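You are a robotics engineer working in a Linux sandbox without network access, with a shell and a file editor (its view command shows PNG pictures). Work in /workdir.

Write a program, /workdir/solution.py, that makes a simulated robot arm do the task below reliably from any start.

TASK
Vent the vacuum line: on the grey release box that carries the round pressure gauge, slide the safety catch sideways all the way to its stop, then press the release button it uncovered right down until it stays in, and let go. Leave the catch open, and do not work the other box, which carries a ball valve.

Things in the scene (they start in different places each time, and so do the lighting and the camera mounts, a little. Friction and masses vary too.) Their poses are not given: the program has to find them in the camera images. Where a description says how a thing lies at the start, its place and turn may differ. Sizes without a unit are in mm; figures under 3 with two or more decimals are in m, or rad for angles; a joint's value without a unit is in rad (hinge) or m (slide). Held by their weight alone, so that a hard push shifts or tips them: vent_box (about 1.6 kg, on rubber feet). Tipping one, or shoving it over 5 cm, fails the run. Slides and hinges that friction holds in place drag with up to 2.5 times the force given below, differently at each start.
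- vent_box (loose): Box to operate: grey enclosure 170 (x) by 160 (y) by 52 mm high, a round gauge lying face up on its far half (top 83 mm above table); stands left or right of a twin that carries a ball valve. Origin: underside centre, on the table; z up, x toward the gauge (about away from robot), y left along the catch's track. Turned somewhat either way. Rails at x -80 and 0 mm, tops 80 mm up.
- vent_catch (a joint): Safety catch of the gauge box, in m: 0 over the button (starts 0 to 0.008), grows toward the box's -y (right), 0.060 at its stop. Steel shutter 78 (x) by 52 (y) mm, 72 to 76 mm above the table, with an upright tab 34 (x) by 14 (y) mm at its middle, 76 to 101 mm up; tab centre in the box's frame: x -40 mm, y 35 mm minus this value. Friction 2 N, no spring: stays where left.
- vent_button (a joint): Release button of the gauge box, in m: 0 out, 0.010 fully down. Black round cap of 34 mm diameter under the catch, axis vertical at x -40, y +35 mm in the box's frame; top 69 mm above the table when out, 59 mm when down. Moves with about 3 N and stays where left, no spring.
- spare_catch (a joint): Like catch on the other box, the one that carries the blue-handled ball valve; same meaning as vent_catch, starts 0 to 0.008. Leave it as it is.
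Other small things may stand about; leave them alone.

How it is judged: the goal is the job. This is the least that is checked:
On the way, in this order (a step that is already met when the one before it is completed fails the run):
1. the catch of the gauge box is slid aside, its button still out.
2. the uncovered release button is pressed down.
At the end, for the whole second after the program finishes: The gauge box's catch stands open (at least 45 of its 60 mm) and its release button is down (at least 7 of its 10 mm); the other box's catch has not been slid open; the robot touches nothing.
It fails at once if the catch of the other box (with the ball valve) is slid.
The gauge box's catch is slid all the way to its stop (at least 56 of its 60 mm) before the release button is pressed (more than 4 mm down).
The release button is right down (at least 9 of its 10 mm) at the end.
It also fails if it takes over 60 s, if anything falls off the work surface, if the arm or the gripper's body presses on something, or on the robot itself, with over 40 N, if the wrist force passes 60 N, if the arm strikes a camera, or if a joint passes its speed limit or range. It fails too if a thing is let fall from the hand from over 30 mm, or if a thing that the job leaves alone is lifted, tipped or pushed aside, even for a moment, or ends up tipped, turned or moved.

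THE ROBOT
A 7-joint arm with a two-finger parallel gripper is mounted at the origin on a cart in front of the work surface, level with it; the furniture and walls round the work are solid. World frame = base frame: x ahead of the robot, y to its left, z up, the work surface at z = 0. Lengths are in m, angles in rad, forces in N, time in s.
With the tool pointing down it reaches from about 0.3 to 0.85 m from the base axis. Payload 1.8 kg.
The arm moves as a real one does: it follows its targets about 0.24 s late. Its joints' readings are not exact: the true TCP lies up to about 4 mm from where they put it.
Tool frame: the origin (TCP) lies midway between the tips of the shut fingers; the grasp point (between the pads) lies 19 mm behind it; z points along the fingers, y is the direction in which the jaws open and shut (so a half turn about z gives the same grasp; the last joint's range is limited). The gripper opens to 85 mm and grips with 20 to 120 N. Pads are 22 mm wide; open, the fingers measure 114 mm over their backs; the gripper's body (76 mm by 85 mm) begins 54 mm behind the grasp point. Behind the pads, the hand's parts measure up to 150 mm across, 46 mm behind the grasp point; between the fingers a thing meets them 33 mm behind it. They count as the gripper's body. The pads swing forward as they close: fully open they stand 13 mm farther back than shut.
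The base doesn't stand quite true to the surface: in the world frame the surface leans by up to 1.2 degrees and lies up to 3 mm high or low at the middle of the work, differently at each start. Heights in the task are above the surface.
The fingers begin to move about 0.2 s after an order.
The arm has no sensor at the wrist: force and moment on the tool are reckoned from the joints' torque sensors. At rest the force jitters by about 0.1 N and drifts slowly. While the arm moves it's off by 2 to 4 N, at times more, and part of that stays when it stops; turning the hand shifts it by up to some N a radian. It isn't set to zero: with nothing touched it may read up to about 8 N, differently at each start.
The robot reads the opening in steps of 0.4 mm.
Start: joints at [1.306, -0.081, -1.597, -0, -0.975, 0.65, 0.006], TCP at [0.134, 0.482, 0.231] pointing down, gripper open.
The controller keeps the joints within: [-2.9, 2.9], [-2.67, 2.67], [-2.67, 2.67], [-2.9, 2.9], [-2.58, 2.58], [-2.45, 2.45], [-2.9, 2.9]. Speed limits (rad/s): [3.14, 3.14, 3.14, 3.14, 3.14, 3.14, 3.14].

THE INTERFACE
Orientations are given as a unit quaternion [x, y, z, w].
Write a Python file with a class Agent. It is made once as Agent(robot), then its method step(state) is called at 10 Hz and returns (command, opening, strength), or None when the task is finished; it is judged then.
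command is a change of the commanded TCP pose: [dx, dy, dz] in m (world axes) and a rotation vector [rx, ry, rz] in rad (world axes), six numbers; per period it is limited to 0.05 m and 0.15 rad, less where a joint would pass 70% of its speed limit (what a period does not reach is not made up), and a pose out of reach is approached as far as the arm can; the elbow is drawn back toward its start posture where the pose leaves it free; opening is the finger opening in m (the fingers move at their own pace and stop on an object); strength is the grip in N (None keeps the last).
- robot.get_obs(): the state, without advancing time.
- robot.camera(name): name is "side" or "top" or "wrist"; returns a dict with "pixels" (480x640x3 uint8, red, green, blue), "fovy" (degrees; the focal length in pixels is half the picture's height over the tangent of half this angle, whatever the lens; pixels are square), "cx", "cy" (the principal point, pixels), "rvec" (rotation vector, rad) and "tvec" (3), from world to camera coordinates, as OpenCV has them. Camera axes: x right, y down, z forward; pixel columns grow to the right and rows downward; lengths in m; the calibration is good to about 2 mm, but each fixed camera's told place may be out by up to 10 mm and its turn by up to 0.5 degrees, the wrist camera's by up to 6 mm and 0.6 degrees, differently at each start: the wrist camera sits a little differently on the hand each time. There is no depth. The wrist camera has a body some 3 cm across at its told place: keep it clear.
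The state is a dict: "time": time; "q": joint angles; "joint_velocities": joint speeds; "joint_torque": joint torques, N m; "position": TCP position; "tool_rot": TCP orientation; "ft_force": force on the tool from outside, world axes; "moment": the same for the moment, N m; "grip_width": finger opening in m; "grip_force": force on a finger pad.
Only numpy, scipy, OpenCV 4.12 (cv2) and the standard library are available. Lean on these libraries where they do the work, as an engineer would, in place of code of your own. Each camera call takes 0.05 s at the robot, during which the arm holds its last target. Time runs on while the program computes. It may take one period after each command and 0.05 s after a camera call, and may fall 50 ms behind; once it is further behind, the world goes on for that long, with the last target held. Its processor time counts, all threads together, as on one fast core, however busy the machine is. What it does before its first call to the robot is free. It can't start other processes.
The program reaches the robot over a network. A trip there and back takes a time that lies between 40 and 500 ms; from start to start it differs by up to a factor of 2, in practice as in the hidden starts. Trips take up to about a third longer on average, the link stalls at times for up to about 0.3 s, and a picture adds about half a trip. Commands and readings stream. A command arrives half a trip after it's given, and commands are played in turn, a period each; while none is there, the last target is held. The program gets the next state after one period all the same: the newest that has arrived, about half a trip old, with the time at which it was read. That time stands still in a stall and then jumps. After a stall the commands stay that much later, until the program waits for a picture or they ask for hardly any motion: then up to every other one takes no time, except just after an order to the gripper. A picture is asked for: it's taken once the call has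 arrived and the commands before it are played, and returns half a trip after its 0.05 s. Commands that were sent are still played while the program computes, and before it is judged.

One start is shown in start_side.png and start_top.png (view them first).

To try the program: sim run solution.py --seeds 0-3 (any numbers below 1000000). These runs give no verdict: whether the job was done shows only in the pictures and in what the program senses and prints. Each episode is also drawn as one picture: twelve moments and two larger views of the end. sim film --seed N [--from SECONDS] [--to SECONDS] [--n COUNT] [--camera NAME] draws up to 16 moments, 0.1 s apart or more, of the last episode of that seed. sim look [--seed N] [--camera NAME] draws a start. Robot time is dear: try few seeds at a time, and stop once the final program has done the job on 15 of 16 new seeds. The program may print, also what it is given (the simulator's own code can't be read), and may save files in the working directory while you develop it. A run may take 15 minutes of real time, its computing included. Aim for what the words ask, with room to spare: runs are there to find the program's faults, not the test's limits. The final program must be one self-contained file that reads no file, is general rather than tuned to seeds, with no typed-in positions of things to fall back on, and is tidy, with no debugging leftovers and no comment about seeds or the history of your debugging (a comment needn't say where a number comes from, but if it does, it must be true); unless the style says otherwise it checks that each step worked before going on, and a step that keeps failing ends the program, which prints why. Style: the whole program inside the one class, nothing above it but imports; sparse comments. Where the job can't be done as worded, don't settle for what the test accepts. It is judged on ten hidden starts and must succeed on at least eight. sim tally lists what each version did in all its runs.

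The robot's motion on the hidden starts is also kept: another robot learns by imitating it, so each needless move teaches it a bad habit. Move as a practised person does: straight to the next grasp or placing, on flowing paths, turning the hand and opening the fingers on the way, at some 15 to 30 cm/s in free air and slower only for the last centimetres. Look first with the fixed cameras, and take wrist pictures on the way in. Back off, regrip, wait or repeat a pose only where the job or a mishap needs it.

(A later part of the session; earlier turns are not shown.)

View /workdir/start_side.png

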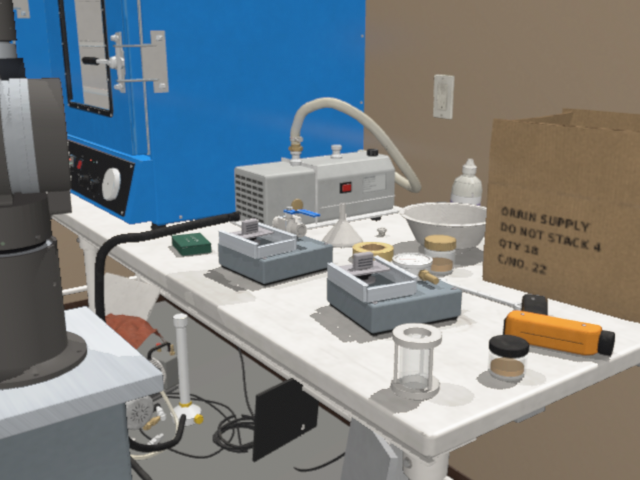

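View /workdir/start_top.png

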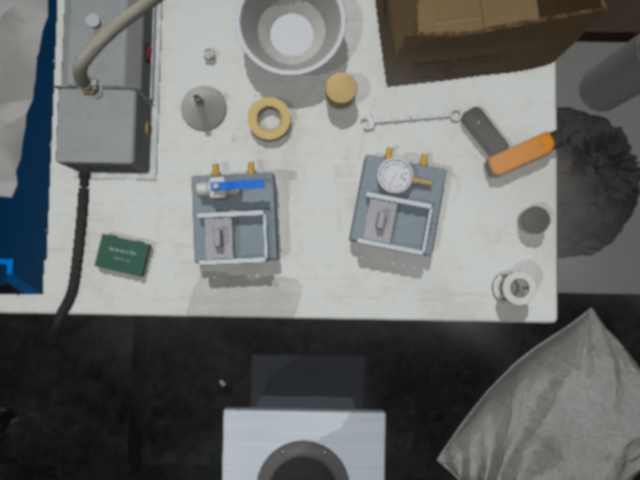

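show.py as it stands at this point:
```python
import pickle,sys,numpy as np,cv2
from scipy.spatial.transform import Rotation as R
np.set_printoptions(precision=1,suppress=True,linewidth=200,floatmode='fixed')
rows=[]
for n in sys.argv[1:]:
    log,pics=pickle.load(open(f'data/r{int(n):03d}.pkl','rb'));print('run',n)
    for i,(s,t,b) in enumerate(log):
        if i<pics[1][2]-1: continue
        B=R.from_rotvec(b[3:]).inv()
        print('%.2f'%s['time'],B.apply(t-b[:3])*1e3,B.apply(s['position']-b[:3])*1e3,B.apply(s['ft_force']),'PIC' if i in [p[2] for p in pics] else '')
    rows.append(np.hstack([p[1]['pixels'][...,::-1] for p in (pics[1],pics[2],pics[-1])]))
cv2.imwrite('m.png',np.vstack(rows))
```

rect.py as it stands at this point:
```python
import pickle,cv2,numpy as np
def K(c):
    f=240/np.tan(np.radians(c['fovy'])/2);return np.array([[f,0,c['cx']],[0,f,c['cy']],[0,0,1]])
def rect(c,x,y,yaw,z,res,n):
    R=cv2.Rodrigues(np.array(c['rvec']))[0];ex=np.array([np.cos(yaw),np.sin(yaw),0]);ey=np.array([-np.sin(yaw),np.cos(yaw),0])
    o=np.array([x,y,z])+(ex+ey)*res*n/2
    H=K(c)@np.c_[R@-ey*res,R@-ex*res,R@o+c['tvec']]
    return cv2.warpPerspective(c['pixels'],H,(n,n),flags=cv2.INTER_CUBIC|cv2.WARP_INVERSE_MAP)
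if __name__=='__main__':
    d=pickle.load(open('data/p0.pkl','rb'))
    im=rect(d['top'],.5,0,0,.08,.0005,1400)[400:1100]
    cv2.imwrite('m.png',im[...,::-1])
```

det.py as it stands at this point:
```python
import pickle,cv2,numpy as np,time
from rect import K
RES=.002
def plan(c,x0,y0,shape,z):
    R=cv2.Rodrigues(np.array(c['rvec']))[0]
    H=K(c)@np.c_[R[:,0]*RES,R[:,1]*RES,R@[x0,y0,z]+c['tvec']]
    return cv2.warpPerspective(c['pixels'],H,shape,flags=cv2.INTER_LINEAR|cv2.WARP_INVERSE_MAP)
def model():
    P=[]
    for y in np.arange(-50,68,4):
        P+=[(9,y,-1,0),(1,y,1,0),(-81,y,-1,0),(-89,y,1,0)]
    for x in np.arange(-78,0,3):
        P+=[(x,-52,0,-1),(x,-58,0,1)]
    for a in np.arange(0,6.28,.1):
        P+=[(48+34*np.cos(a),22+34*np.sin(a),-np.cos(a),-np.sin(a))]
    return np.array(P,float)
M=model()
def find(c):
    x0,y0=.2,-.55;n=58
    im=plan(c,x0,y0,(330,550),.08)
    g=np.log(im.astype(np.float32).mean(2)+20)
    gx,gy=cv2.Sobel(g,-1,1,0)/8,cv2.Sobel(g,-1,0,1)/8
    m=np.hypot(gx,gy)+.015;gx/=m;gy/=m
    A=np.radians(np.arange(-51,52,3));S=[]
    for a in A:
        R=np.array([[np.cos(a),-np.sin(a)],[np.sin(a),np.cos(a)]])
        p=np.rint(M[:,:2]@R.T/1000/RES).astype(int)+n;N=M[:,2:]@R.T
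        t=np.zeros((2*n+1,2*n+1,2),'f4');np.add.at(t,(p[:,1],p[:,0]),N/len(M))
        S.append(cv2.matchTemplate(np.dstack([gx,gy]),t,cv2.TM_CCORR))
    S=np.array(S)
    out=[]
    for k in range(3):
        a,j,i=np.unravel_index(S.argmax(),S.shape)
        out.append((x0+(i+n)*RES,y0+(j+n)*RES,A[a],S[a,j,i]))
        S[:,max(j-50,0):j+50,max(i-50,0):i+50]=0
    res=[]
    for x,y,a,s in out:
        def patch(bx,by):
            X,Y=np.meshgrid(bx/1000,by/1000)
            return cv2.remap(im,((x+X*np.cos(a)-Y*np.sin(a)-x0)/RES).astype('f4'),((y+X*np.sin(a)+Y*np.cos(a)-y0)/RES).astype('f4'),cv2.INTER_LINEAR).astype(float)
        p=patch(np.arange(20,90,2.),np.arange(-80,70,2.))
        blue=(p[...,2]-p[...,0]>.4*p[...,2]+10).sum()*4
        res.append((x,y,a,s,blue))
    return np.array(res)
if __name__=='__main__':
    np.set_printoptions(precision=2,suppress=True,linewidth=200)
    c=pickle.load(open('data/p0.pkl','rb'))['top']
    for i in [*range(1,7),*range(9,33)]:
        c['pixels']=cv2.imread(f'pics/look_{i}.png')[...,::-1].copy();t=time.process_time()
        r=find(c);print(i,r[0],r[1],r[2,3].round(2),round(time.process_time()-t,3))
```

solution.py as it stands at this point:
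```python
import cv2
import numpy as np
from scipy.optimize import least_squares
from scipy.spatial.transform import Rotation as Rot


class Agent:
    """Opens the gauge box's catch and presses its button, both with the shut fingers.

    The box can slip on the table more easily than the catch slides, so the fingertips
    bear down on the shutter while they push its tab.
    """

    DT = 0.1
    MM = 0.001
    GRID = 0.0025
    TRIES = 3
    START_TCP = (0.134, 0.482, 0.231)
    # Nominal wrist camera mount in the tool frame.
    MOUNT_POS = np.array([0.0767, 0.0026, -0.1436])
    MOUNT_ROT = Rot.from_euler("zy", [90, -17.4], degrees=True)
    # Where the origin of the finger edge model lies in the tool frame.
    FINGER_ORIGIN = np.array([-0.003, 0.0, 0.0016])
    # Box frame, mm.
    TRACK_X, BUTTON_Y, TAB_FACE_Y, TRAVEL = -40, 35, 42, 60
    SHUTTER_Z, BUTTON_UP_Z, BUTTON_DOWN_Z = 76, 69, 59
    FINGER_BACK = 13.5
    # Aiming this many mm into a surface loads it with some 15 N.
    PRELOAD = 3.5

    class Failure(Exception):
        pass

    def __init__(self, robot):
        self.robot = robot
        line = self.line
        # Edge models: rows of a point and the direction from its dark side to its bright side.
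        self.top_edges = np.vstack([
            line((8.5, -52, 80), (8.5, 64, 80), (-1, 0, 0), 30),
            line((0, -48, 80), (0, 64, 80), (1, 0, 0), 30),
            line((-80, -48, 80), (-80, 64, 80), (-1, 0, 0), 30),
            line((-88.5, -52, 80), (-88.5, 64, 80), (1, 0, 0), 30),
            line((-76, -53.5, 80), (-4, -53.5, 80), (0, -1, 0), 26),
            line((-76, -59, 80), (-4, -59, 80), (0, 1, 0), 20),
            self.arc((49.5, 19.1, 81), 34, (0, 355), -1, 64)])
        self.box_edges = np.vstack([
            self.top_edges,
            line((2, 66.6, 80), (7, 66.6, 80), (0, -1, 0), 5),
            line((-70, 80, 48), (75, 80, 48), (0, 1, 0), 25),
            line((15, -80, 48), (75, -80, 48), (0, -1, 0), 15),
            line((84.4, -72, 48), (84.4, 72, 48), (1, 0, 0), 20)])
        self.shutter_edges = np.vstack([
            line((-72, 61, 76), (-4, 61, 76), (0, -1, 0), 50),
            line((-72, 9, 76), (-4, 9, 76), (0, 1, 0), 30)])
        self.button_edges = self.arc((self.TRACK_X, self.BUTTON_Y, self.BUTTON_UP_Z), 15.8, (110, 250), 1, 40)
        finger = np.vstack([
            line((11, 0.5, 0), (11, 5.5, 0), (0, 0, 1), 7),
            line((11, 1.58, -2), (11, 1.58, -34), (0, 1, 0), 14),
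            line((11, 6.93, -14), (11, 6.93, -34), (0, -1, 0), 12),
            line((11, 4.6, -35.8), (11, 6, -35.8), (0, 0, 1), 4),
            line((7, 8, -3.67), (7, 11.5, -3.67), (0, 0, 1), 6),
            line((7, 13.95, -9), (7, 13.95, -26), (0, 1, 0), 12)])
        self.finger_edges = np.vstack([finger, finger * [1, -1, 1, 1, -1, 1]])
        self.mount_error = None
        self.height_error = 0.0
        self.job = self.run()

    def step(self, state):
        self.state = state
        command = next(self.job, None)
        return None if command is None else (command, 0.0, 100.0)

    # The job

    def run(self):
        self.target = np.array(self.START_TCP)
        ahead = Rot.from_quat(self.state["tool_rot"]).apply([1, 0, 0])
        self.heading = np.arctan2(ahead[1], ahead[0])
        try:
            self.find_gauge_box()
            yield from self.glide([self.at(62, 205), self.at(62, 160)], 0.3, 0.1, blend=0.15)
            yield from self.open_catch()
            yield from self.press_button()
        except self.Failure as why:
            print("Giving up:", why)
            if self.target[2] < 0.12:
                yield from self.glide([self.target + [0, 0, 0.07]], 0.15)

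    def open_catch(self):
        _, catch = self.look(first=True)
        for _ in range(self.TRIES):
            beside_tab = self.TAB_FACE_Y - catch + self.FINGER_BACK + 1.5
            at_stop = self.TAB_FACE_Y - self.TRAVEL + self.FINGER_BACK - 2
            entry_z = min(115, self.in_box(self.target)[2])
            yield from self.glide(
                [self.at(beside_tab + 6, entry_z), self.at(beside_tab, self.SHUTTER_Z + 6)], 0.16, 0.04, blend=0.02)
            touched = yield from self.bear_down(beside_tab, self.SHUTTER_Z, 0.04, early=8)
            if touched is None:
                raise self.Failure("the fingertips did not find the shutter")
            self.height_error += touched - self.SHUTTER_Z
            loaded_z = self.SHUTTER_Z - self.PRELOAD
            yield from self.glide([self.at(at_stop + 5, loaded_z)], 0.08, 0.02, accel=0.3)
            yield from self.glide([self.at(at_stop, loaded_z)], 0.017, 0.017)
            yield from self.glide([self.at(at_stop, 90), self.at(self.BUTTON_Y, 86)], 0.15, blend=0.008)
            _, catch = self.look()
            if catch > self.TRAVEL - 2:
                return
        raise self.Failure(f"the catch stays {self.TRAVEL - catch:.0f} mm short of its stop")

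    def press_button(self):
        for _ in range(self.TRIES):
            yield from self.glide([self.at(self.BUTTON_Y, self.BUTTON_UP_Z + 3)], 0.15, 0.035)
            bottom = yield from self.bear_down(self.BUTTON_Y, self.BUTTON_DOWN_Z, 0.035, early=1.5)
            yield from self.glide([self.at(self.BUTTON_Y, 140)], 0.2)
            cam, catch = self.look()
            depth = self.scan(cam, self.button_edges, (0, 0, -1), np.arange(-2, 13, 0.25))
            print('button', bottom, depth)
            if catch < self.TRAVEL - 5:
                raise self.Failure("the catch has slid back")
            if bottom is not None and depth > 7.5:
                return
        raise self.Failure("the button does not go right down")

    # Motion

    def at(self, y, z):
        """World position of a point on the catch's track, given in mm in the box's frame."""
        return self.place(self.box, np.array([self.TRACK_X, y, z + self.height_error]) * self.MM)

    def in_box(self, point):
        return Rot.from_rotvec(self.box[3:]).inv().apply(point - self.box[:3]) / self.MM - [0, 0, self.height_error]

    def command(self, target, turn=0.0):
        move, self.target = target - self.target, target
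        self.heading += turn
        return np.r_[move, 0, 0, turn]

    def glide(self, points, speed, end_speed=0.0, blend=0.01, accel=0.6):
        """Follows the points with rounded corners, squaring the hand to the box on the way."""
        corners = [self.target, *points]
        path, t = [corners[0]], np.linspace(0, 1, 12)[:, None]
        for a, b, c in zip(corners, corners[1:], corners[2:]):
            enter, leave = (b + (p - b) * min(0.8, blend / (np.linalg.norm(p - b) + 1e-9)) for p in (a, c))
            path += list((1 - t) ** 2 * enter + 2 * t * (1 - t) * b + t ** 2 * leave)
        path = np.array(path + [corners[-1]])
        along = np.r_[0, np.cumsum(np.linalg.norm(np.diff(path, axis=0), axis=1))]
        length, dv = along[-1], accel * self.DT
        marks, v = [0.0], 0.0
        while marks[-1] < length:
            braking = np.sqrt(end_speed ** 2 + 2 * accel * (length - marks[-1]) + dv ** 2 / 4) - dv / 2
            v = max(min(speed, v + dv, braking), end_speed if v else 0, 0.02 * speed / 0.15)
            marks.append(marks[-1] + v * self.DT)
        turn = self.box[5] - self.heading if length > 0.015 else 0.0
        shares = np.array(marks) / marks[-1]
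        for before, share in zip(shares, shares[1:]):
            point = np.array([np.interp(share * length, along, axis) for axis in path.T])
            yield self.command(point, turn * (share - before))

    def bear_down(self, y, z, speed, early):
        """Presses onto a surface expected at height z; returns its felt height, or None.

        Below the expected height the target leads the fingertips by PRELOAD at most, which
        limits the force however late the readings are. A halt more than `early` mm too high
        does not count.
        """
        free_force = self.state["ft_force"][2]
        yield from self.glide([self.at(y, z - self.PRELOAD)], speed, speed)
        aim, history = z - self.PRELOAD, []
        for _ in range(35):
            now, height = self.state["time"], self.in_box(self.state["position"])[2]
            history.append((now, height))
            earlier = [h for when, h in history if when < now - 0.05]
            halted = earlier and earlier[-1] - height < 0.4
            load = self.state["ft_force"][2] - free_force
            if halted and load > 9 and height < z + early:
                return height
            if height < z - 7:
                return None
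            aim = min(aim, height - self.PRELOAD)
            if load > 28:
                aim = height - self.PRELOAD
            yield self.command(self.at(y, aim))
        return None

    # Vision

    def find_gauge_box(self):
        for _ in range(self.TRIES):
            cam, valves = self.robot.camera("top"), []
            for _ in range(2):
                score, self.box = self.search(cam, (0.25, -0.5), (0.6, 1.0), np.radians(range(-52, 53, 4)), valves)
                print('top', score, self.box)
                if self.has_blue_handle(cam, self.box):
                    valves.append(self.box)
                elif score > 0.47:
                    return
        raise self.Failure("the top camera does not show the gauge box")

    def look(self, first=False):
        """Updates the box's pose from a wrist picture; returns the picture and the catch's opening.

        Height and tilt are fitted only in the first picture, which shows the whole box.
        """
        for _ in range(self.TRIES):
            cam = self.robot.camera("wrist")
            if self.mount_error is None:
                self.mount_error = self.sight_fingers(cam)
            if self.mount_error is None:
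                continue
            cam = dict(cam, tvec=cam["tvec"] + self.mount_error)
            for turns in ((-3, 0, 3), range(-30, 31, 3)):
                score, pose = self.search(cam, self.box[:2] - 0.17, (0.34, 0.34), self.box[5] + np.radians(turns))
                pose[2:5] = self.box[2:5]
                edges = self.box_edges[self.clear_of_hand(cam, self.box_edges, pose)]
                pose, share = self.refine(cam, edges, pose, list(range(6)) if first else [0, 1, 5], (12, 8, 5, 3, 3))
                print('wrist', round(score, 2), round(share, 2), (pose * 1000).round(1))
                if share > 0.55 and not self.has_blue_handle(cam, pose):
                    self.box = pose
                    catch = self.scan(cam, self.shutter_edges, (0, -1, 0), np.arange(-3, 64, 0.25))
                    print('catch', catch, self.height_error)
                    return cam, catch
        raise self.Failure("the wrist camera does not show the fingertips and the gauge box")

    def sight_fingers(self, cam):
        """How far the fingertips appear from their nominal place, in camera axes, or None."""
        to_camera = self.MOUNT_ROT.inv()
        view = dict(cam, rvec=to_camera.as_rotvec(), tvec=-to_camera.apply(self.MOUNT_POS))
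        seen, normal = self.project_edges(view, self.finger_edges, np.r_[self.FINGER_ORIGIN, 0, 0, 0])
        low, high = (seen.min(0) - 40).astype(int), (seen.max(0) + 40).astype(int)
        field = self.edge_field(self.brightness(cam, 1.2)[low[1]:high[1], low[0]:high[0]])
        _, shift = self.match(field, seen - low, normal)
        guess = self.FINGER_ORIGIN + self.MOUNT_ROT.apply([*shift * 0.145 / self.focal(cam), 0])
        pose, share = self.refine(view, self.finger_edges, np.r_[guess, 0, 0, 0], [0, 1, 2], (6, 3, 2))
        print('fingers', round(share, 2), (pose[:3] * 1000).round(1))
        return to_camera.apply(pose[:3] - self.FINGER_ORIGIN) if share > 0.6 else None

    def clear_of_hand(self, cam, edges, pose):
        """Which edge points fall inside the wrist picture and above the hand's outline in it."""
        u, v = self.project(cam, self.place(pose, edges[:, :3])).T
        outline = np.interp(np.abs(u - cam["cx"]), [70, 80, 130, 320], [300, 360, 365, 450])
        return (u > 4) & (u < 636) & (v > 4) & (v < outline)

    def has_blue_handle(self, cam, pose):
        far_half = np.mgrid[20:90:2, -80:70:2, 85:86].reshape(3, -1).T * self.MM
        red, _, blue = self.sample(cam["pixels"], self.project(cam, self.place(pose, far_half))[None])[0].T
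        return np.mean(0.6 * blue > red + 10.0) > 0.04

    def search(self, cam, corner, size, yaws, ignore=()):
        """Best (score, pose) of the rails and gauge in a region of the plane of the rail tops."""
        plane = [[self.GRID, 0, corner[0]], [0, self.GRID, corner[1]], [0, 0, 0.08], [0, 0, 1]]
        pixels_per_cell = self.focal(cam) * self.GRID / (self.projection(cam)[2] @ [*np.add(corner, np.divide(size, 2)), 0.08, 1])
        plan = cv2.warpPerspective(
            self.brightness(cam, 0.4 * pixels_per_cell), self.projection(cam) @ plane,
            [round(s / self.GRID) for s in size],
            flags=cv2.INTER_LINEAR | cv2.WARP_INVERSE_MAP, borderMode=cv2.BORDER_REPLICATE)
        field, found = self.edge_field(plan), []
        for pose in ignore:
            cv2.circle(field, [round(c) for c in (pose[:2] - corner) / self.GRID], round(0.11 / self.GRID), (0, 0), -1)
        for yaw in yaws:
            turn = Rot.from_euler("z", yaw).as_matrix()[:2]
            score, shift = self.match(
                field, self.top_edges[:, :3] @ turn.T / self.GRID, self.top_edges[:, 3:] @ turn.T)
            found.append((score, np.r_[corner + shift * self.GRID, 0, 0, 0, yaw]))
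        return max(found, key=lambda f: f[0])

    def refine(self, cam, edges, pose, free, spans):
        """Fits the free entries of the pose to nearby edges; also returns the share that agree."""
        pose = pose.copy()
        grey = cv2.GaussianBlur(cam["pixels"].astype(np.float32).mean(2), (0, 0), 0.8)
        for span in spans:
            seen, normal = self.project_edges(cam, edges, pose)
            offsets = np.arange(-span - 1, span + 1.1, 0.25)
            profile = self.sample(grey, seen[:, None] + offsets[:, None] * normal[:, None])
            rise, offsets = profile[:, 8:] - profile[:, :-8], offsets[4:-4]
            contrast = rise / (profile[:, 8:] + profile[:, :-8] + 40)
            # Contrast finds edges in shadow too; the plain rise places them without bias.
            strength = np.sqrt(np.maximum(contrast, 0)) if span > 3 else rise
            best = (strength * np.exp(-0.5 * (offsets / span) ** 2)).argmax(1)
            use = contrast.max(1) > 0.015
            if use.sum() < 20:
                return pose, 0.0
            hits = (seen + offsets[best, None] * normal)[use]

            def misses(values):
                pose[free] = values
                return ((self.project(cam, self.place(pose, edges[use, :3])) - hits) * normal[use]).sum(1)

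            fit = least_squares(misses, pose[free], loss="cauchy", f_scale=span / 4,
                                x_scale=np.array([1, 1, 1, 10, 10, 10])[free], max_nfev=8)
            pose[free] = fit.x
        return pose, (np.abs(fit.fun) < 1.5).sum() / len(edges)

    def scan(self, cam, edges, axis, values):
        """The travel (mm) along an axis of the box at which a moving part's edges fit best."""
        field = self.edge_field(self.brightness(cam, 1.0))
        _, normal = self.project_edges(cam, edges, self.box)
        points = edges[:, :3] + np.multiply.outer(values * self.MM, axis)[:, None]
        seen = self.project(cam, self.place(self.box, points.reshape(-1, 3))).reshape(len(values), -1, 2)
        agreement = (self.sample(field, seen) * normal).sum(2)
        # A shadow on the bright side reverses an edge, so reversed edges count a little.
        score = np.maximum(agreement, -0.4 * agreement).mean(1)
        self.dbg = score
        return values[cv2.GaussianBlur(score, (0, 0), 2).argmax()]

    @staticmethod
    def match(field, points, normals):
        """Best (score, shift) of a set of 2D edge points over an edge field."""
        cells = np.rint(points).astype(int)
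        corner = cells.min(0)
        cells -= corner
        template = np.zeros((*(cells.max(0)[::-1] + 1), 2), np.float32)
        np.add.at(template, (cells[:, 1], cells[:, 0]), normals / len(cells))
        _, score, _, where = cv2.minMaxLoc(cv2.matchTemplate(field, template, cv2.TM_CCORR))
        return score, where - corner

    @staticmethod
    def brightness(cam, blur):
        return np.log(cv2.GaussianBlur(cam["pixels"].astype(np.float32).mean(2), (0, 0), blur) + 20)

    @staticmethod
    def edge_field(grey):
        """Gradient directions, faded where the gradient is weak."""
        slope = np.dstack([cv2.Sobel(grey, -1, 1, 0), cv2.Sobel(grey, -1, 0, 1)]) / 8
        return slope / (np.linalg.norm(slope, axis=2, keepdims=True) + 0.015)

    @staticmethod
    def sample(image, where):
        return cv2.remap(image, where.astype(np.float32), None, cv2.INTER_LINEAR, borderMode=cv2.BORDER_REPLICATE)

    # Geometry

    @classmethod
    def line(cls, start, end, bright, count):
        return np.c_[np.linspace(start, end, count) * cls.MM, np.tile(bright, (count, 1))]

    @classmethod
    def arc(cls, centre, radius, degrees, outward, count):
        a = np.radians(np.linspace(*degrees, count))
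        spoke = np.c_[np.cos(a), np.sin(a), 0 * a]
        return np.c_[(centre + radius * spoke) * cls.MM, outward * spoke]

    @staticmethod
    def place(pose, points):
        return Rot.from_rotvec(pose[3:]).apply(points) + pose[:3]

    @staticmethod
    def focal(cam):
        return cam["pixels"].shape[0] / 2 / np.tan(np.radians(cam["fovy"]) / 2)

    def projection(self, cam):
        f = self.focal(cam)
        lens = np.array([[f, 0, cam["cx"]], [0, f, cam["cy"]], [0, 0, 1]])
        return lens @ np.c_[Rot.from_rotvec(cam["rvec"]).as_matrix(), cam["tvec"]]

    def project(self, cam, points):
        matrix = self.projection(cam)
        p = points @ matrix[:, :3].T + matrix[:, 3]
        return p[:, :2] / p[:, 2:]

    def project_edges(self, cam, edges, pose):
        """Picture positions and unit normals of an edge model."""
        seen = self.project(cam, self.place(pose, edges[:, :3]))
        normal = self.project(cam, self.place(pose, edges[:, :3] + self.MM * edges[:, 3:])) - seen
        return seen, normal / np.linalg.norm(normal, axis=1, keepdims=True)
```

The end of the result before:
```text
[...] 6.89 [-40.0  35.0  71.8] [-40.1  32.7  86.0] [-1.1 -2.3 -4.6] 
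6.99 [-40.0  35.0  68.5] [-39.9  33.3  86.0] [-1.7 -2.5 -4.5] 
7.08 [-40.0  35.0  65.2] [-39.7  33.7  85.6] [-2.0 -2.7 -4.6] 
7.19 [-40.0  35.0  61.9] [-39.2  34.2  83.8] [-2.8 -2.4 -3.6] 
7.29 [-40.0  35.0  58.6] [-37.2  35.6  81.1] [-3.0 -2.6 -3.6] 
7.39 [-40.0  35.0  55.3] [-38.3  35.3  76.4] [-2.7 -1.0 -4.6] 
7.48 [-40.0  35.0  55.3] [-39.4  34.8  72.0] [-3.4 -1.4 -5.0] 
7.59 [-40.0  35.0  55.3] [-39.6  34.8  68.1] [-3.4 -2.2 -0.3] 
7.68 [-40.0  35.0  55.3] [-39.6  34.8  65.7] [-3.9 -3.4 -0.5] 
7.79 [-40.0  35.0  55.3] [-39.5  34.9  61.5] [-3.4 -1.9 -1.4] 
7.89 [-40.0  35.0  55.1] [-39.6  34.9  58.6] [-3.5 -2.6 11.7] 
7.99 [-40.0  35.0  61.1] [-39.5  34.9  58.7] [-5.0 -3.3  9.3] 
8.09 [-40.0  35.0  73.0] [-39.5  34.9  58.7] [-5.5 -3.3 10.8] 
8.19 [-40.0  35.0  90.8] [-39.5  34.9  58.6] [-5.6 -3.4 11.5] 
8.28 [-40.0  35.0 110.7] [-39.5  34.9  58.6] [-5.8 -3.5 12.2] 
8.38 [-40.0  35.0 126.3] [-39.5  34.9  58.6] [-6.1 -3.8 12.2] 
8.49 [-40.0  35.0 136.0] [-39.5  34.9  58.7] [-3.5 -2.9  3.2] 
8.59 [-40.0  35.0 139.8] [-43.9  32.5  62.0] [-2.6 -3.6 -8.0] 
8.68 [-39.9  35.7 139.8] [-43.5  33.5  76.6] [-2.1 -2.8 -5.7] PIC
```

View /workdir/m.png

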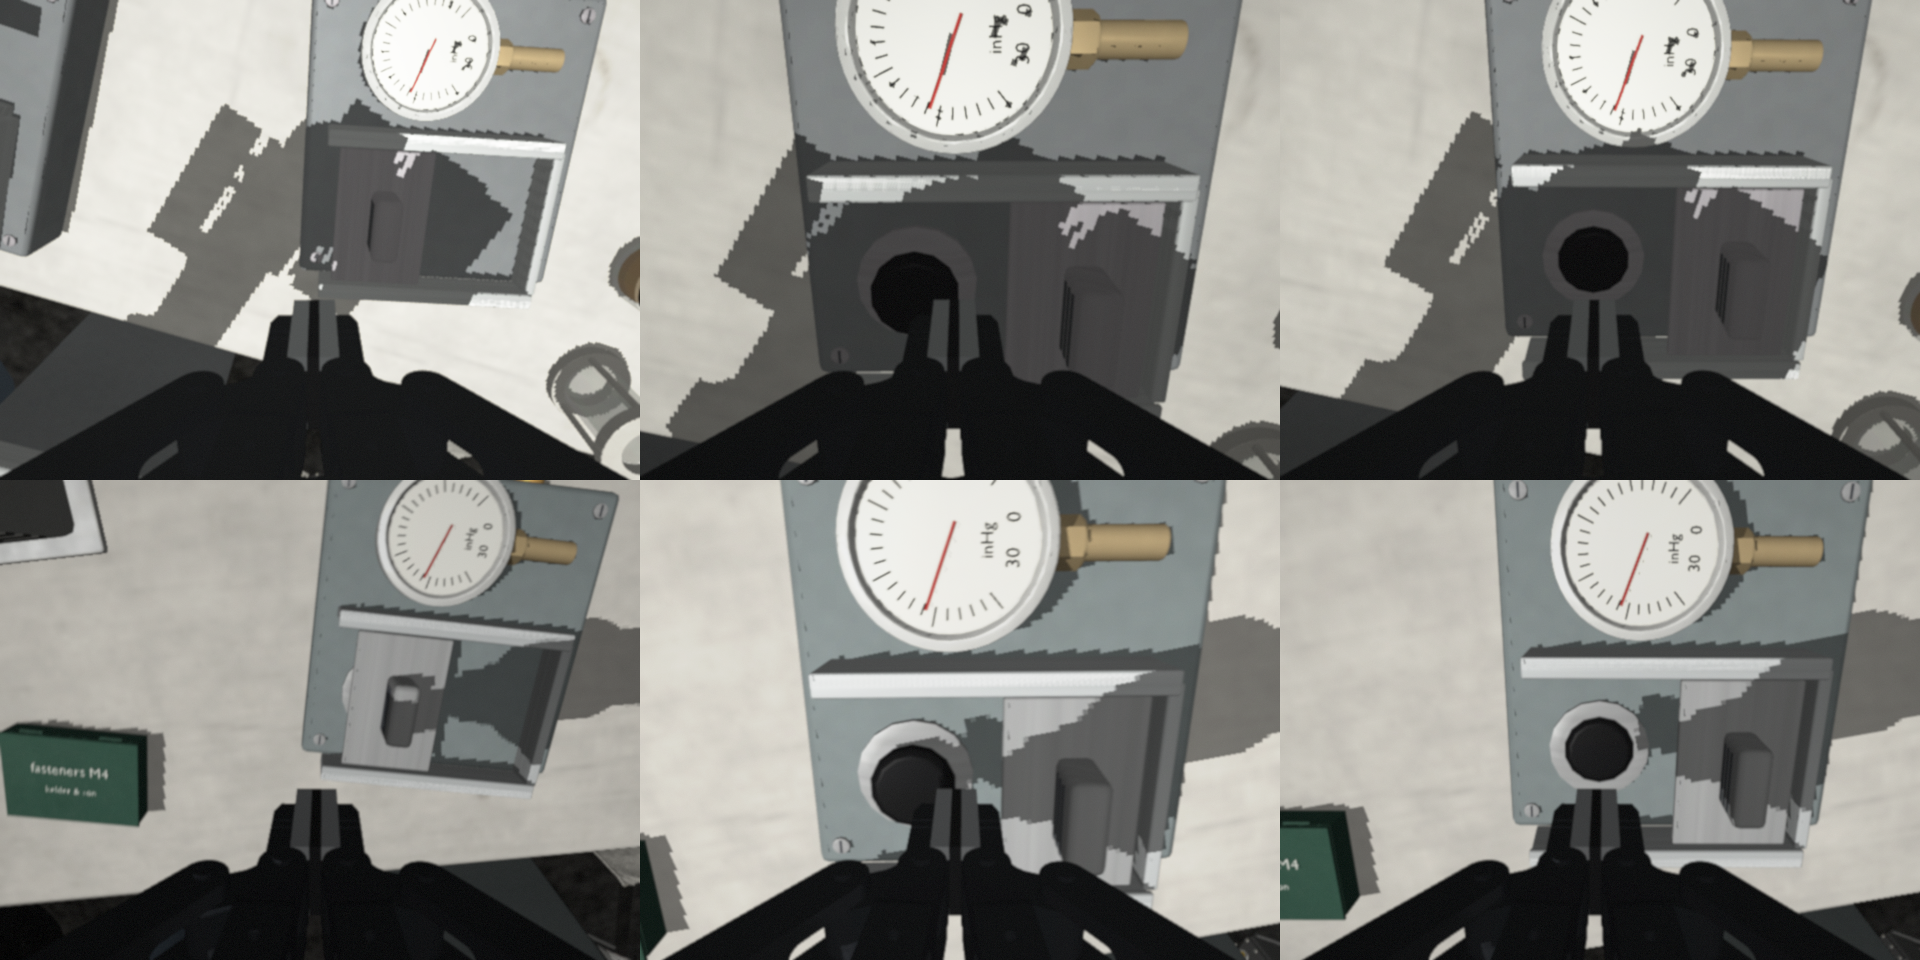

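```bash
cd /workdir; python3 - <<'E'
import re
s=open('solution.py').read()
def rep(a,b):
    global s
    assert a in s,a
    s=s.replace(a,b)
s=re.sub(r"\n *print\('.*","",s)
rep("        self.dbg = score\n","")
rep("FINGER_BACK = 13.5","FINGER_BACK = 13")
rep('''    # Aiming this many mm into a surface loads it with some 15 N.
    PRELOAD = 3.5
''','''    # Aiming this many mm into a surface loads it with 15 to 20 N, at rest and while sliding.
    PRELOAD, SLIDING_PRELOAD = 3.5, 2.5
''')
rep("self.FINGER_BACK + 1.5","self.FINGER_BACK + 1")
rep("self.FINGER_BACK - 2","self.FINGER_BACK - 3")
rep("beside_tab + 6","beside_tab + 8")
rep("loaded_z = self.SHUTTER_Z - self.PRELOAD","loaded_z = self.SHUTTER_Z - self.SLIDING_PRELOAD")
rep("self.at(at_stop + 5, loaded_z)","self.at(at_stop + 6, loaded_z)")
rep("0.017, 0.017)","0.016, 0.016)")
rep("early=1.5","early=1")
rep("self.BUTTON_Y, 140)], 0.2)","self.BUTTON_Y, 155)], 0.22)")
rep("15.8, (110","15.3, (110")
rep("np.arange(-2, 13, 0.25)","np.arange(-2, 14, 0.25)")
rep("depth > 7.5","depth > 8")
rep('''                    catch = self.scan(cam, self.shutter_edges, (0, -1, 0), np.arange(-3, 64, 0.25))
                    return cam, catch
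''','''                    openings = np.arange(-2, 10 if first else self.TRAVEL + 3, 0.25)
                    return cam, self.scan(cam, self.shutter_edges, (0, -1, 0), openings)
''')
rep("score, pose = self.search(cam, self.box[:2]","_, pose = self.search(cam, self.box[:2]")
rep('''        pixels_per_cell = self.focal(cam) * self.GRID / (self.projection(cam)[2] @ [*np.add(corner, np.divide(size, 2)), 0.08, 1])
        plan = cv2.warpPerspective(
            self.brightness(cam, 0.4 * pixels_per_cell), self.projection(cam) @ plane,
''','''        matrix = self.projection(cam)
        distance = matrix[2] @ [corner[0] + size[0] / 2, corner[1] + size[1] / 2, 0.08, 1]
        plan = cv2.warpPerspective(
            self.brightness(cam, 0.4 * self.focal(cam) * self.GRID / distance), matrix @ plane,
''')
rep('''            v = max(min(speed, v + dv, braking), end_speed if v else 0, 0.02 * speed / 0.15)
''','''            v = max(min(speed, v + dv, braking), end_speed or 0.02)
''')
rep('''        self.mount_error = None
        self.height_error = 0.0
''','''        self.state = self.target = self.heading = self.box = self.mount_error = None
        self.height_error = 0.0
''')
open('solution.py','w').write(s)
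t=open('tail.py').read()
t+='''    def search(s,*a):
        o=super().search(*a); s.say('search %.2f'%o[0]); return o
    def say(s,x): s.msg=getattr(s,'msg','')+x+'; '
    def refine(s,*a):
        o=super().refine(*a); s.say('fit %.2f %s'%(o[1],' '.join('%.1f'%v for v in o[0]*1e3))); return o
    def scan(s,*a):
        o=super().scan(*a); print(getattr(s,'msg',''),'scan',o); s.msg=''; return o
    def bear_down(s,*a,**k):
        o=yield from super().bear_down(*a,**k); s.say('felt %s'%(o and round(o,1))); return o
'''
open('tail.py','w').write(t)
E
cat > topall.py <<'E'
import pickle,cv2,numpy as np
from solution import *
c=pickle.load(open('data/p0.pkl','rb'))['top']
class R:
    def camera(s,n): return c
A=Agent(R());o=[]
for i in [*range(1,7),*range(9,33)]:
    c['pixels']=cv2.imread(f'pics/look_{i}.png')[...,::-1].copy()
    Y=np.radians(range(-52,53,4));a=A.search(c,(.25,-.5),(.6,1),Y);b=A.search(c,(.25,-.5),(.6,1),Y,[a[1]]);d=A.search(c,(.25,-.5),(.6,1),Y,[a[1],b[1]])
    o.append((a[0],A.has_blue_handle(c,a[1]),b[0],A.has_blue_handle(c,b[1]),d[0]))
o=np.array(o);print(o.min(0),o.max(0))
E
python3 topall.py; cat solution.py tail.py > dev.py; for s in 12 22 23 25 30 1; do sim run dev.py --seeds $s; done 2>&1 | grep -v -e drawn -e '1 run'
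```

```text
[0.58255327 0.         0.37610179 1.         0.27484363] [0.86958927 0.         0.67426693 1.         0.41683462]
seed 12: ran (10.6 s, 0.12 s of it while the program computed)
  peaks (forces smoothed over 0.04 s; joint_speed as a share of its limit): {'wrist_N': 28.11, 'joint_speed': 0.28}
  printed:
    search 0.63; fit 1.00 -0.3 -0.1 -3.3 0.0 0.0 0.0; search 0.68; fit 0.88 504.6 -266.9 2.7 -3.9 -13.9 -127.6;  scan 7.5
    felt 75.4; search 0.49; fit 0.97 505.3 -267.8 2.7 -3.9 -13.9 -123.6;  scan 60.0
    felt 59.1; search 0.61; fit 0.93 505.0 -267.7 2.7 -3.9 -13.9 -122.3;  scan 60.0
     scan 10.25
    /workdir/data/r004.pkl
seed 22: ran (10.9 s, 0.14 s of it while the program computed)
  peaks (forces smoothed over 0.04 s; joint_speed as a share of its limit): {'wrist_N': 31.28, 'joint_speed': 0.29}
  printed:
    search 0.59; fit 1.00 -4.3 1.0 1.7 0.0 0.0 0.0; search 0.58; fit 0.89 460.5 -238.0 -1.3 -11.4 12.8 -176.6;  scan 4.75
    felt 76.4; search 0.60; fit 0.98 460.0 -239.0 -1.3 -11.4 12.8 -166.4;  scan 60.0
    felt 59.0; search 0.72; fit 0.98 460.1 -239.2 -1.3 -11.4 12.8 -165.4;  scan 59.75
     scan 10.75
    /workdir/data/r005.pkl
seed 23: ran (10.94 s, 0.13 s of it while the program computed)
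  peaks (forces smoothed over 0.04 s; joint_speed as a share of its limit): {'wrist_N': 26.25, 'joint_speed': 0.2}
  printed:
    search 0.82; fit 1.00 -3.7 0.9 -4.4 0.0 0.0 0.0; search 0.80; fit 0.99 552.3 95.2 1.4 -23.0 6.5 -448.8;  scan 3.75
    felt 75.8; search 0.50; fit 0.97 553.6 94.1 1.4 -23.0 6.5 -439.9;  scan 59.5
    felt 58.8; search 0.69; fit 0.97 553.0 93.9 1.4 -23.0 6.5 -438.1;  scan 59.5
     scan 11.0
    /workdir/data/r006.pkl
seed 25: ran (10.37 s, 0.15 s of it while the program computed)
  peaks (forces smoothed over 0.04 s; joint_speed as a share of its limit): {'wrist_N': 27.62, 'joint_speed': 0.2}
  printed:
    search 0.83; fit 1.00 -4.9 -3.5 -0.5 0.0 0.0 0.0; search 0.84; fit 1.00 520.4 169.6 -2.2 -6.8 22.1 -124.9;  scan 1.75
    felt 76.1; search 0.54; fit 0.97 520.1 168.8 -2.2 -6.8 22.1 -117.9;  scan 59.75
    felt 59.0; search 0.77; fit 0.98 520.3 168.8 -2.2 -6.8 22.1 -116.0;  scan 59.5
     scan 11.0
    /workdir/data/r007.pkl
seed 30: ran (9.98 s, 0.12 s of it while the program computed)
  peaks (forces smoothed over 0.04 s; joint_speed as a share of its limit): {'wrist_N': 33.77, 'joint_speed': 0.23}
  printed:
    search 0.60; fit 0.91 -5.7 0.6 2.7 0.0 0.0 0.0; search 0.78; fit 0.98 443.4 115.3 -3.5 -1.3 -18.4 268.1;  scan 4.75
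    felt 74.9; search 0.57; fit 0.97 443.3 114.7 -3.5 -1.3 -18.4 281.6;  scan 60.0
    felt 59.1; search 0.75; fit 0.96 443.6 113.5 -3.5 -1.3 -18.4 284.9;  scan 59.5
     scan 10.5
    /workdir/data/r008.pkl
seed 1: ran (11.32 s, 0.12 s of it while the program computed)
  peaks (forces smoothed over 0.04 s; joint_speed as a share of its limit): {'wrist_N': 31.46, 'joint_speed': 0.3}
  printed:
    search 0.71; fit 0.99 -4.3 -3.9 -1.5 0.0 0.0 0.0; search 0.68; fit 0.95 484.7 -232.0 -1.8 4.2 22.3 378.2;  scan 0.5
    felt 76.6; search 0.57; fit 0.99 485.5 -232.4 -1.8 4.2 22.3 386.7;  scan 59.5
    felt 59.2; search 0.71; fit 0.99 485.3 -232.4 -1.8 4.2 22.3 389.0;  scan 59.5
     scan 9.5
    /workdir/data/r009.pkl
```

```bash
cd /workdir; python3 show.py 8 | head -62;  python3 show.py 4 5 6 7 >/dev/null; ls -t pics | head -3
```

View /workdir/m.png

```text
run 8
2.03 [-40.0  62.0 160.0] [-66.9 129.9 207.0] [ 0.3 -2.5  3.1] 
2.13 [-45.4  53.4 158.8] [-63.2  96.2 206.2] [ 0.6 -3.3  4.9] PIC
2.52 [-44.0  54.9 147.1] [-49.0  55.6 170.6] [ 3.1 -2.8  2.7] 
2.62 [-42.1  57.0 131.6] [-47.6  54.3 168.0] [ 3.0 -4.1  3.5] 
2.73 [-40.7  57.4 115.9] [-46.5  53.6 166.3] [ 2.6 -5.1  4.1] 
2.83 [-40.0  55.5 100.2] [-45.4  53.6 162.6] [ 2.1 -5.0  5.4] 
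2.92 [-40.0  52.8  88.2] [-44.2  53.8 154.5] [ 2.5 -3.0  5.7] 
3.02 [-40.0  51.2  82.0] [-43.0  54.0 142.4] [ 2.5 -3.3  4.7] 
3.12 [-40.0  51.2  78.8] [-42.0  54.9 128.1] [ 1.6 -1.9  3.0] 
3.23 [-40.0  51.2  75.7] [-41.3  55.0 113.5] [ 1.6 -1.3  4.3] 
3.33 [-40.0  51.2  72.5] [-41.4  55.0 100.3] [ 1.6 -1.9  3.7] 
3.42 [-40.0  51.2  72.5] [-41.3  54.0  90.8] [ 2.9 -1.8  4.0] 
3.52 [-40.0  51.2  72.5] [-40.6  52.8  84.8] [ 2.8 -3.6  3.2] 
3.62 [-40.0  51.2  72.5] [-40.1  52.1  80.4] [ 2.0 -3.2  3.8] 
3.73 [-40.0  51.2  72.5] [-40.1  51.6  76.8] [ 0.7 -3.5  3.5] 
3.83 [-40.0  51.2  71.4] [-40.2  51.4  74.9] [ 0.4 -3.0  9.5] 
3.92 [-40.0  51.3  71.4] [-40.2  51.4  74.9] [-0.8 -2.0 10.6] 
4.03 [-40.0  48.3  71.5] [-40.2  51.4  74.9] [-1.0 -1.7 13.0] 
4.12 [-40.0  42.5  71.6] [-40.2  51.4  74.9] [-1.7 -1.6 15.1] 
4.22 [-40.0  34.8  71.7] [-40.2  51.4  74.8] [-2.4 -1.5 17.6] 
4.33 [-40.0  27.0  71.9] [-40.2  51.4  74.8] [-2.6 -0.2 18.7] 
4.42 [-40.0  19.2  72.0] [-40.2  50.4  74.8] [-2.9  1.8 20.5] 
4.53 [-40.0  11.5  72.1] [-40.2  46.8  74.8] [-3.8  1.6 24.6] 
4.62 [-40.0   4.2  72.3] [-40.2  41.2  74.7] [-4.5  1.2 28.6] 
4.72 [-40.0  -0.1  72.4] [-40.1  34.4  74.7] [-6.6  2.0 32.9] 
4.83 [-40.0  -2.0  72.4] [-40.1  27.1  74.8] [-6.5  3.4 32.8] 
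4.92 [-40.0  -3.5  72.4] [-40.1  19.6  74.9] [-8.2  2.4 34.6] 
5.03 [-40.0  -5.0  72.4] [-40.1  12.3  74.9] [-6.5  2.3 33.3] 
5.12 [-40.0  -6.5  72.4] [-40.1   6.5  75.0] [-6.1  2.0 33.3] 
5.22 [-40.0  -8.0  72.4] [-40.1   2.5  75.0] [-7.0  2.5 33.1] 
5.33 [-40.0  -8.0  78.3] [-40.1  -0.3  75.0] [-6.3  1.9 32.8] 
5.42 [-40.0  -3.4  88.0] [-40.1  -2.4  75.1] [-6.9  1.9 32.7] 
5.53 [-40.0  11.4  87.1] [-40.1  -3.6  75.1] [-6.3  5.5 33.3] 
5.62 [-40.0  25.2  85.8] [-40.1  -3.7  75.1] [-6.4 10.9 31.3] 
5.72 [-40.0  33.0  85.1] [-40.0  -4.1  75.4] [-0.8  8.5 14.8] 
5.83 [-40.0  35.0  84.9] [-40.2  -5.7  76.3] [ 3.0 -4.0  2.1] 
5.92 [-39.5  35.7  80.0] [-41.7   2.8  79.6] [ 1.5 -2.8  4.1] PIC
6.32 [-39.9  35.2  73.7] [-39.6  33.0  84.7] [ 3.0 -5.3  3.3] 
6.42 [-40.0  35.0  70.9] [-39.6  34.5  85.0] [ 2.9 -4.8  3.0] 
6.52 [-40.0  35.0  67.6] [-39.6  35.1  85.0] [ 3.1 -4.0  3.1] 
6.62 [-40.0  35.0  64.3] [-39.6  35.1  85.0] [ 2.9 -4.2  2.7] 
6.72 [-40.0  35.0  61.0] [-37.4  35.2  83.3] [ 3.7 -4.0  3.2] 
6.82 [-40.0  35.0  57.7] [-38.5  35.3  77.7] [ 2.3 -4.4  4.0] 
6.92 [-40.0  35.0  54.4] [-39.9  35.2  72.5] [ 1.4 -3.8  2.5] 
7.02 [-40.0  35.0  54.4] [-40.0  35.2  68.4] [ 1.5 -2.8  3.5] 
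7.12 [-40.0  35.0  54.4] [-40.0  35.2  65.8] [ 0.1 -2.7  9.7] 
7.22 [-40.0  35.0  54.4] [-40.1  35.1  62.1] [ 0.8 -1.9  9.1] 
7.32 [-40.0  35.0  54.4] [-40.1  35.1  59.0] [ 1.0 -2.5  9.0] 
7.42 [-40.0  35.0  54.4] [-40.1  35.1  58.0] [-0.7 -2.4 18.7] 
7.52 [-40.0  35.0  60.3] [-40.1  35.1  58.0] [-1.5 -2.3 20.5] 
7.61 [-40.0  35.0  72.2] [-40.0  35.1  58.0] [-2.1 -2.4 22.3] 
7.72 [-40.0  35.0  90.0] [-40.0  35.1  58.0] [-2.2 -2.1 22.7] 
7.82 [-40.0  35.0 111.8] [-40.0  35.1  58.0] [-2.2 -2.1 22.9] 
7.92 [-40.0  35.0 131.1] [-40.1  35.1  58.0] [-1.2 -1.8 18.1] 
8.02 [-40.0  35.0 144.5] [-42.8  35.1  59.9] [ 2.0 -0.6  1.9] 
8.12 [-40.0  35.0 151.9] [-44.3  34.9  73.1] [ 0.3 -2.3  3.7] 
8.22 [-40.0  35.0 153.9] [-40.2  35.0  93.7] [ 1.9 -3.5  4.7] 
8.32 [-39.8  36.3 153.9] [-38.6  36.4 113.7] [ 1.6 -2.4  4.0] PIC
film_15_1.png
film_14_30.png
film_13_25.png
```

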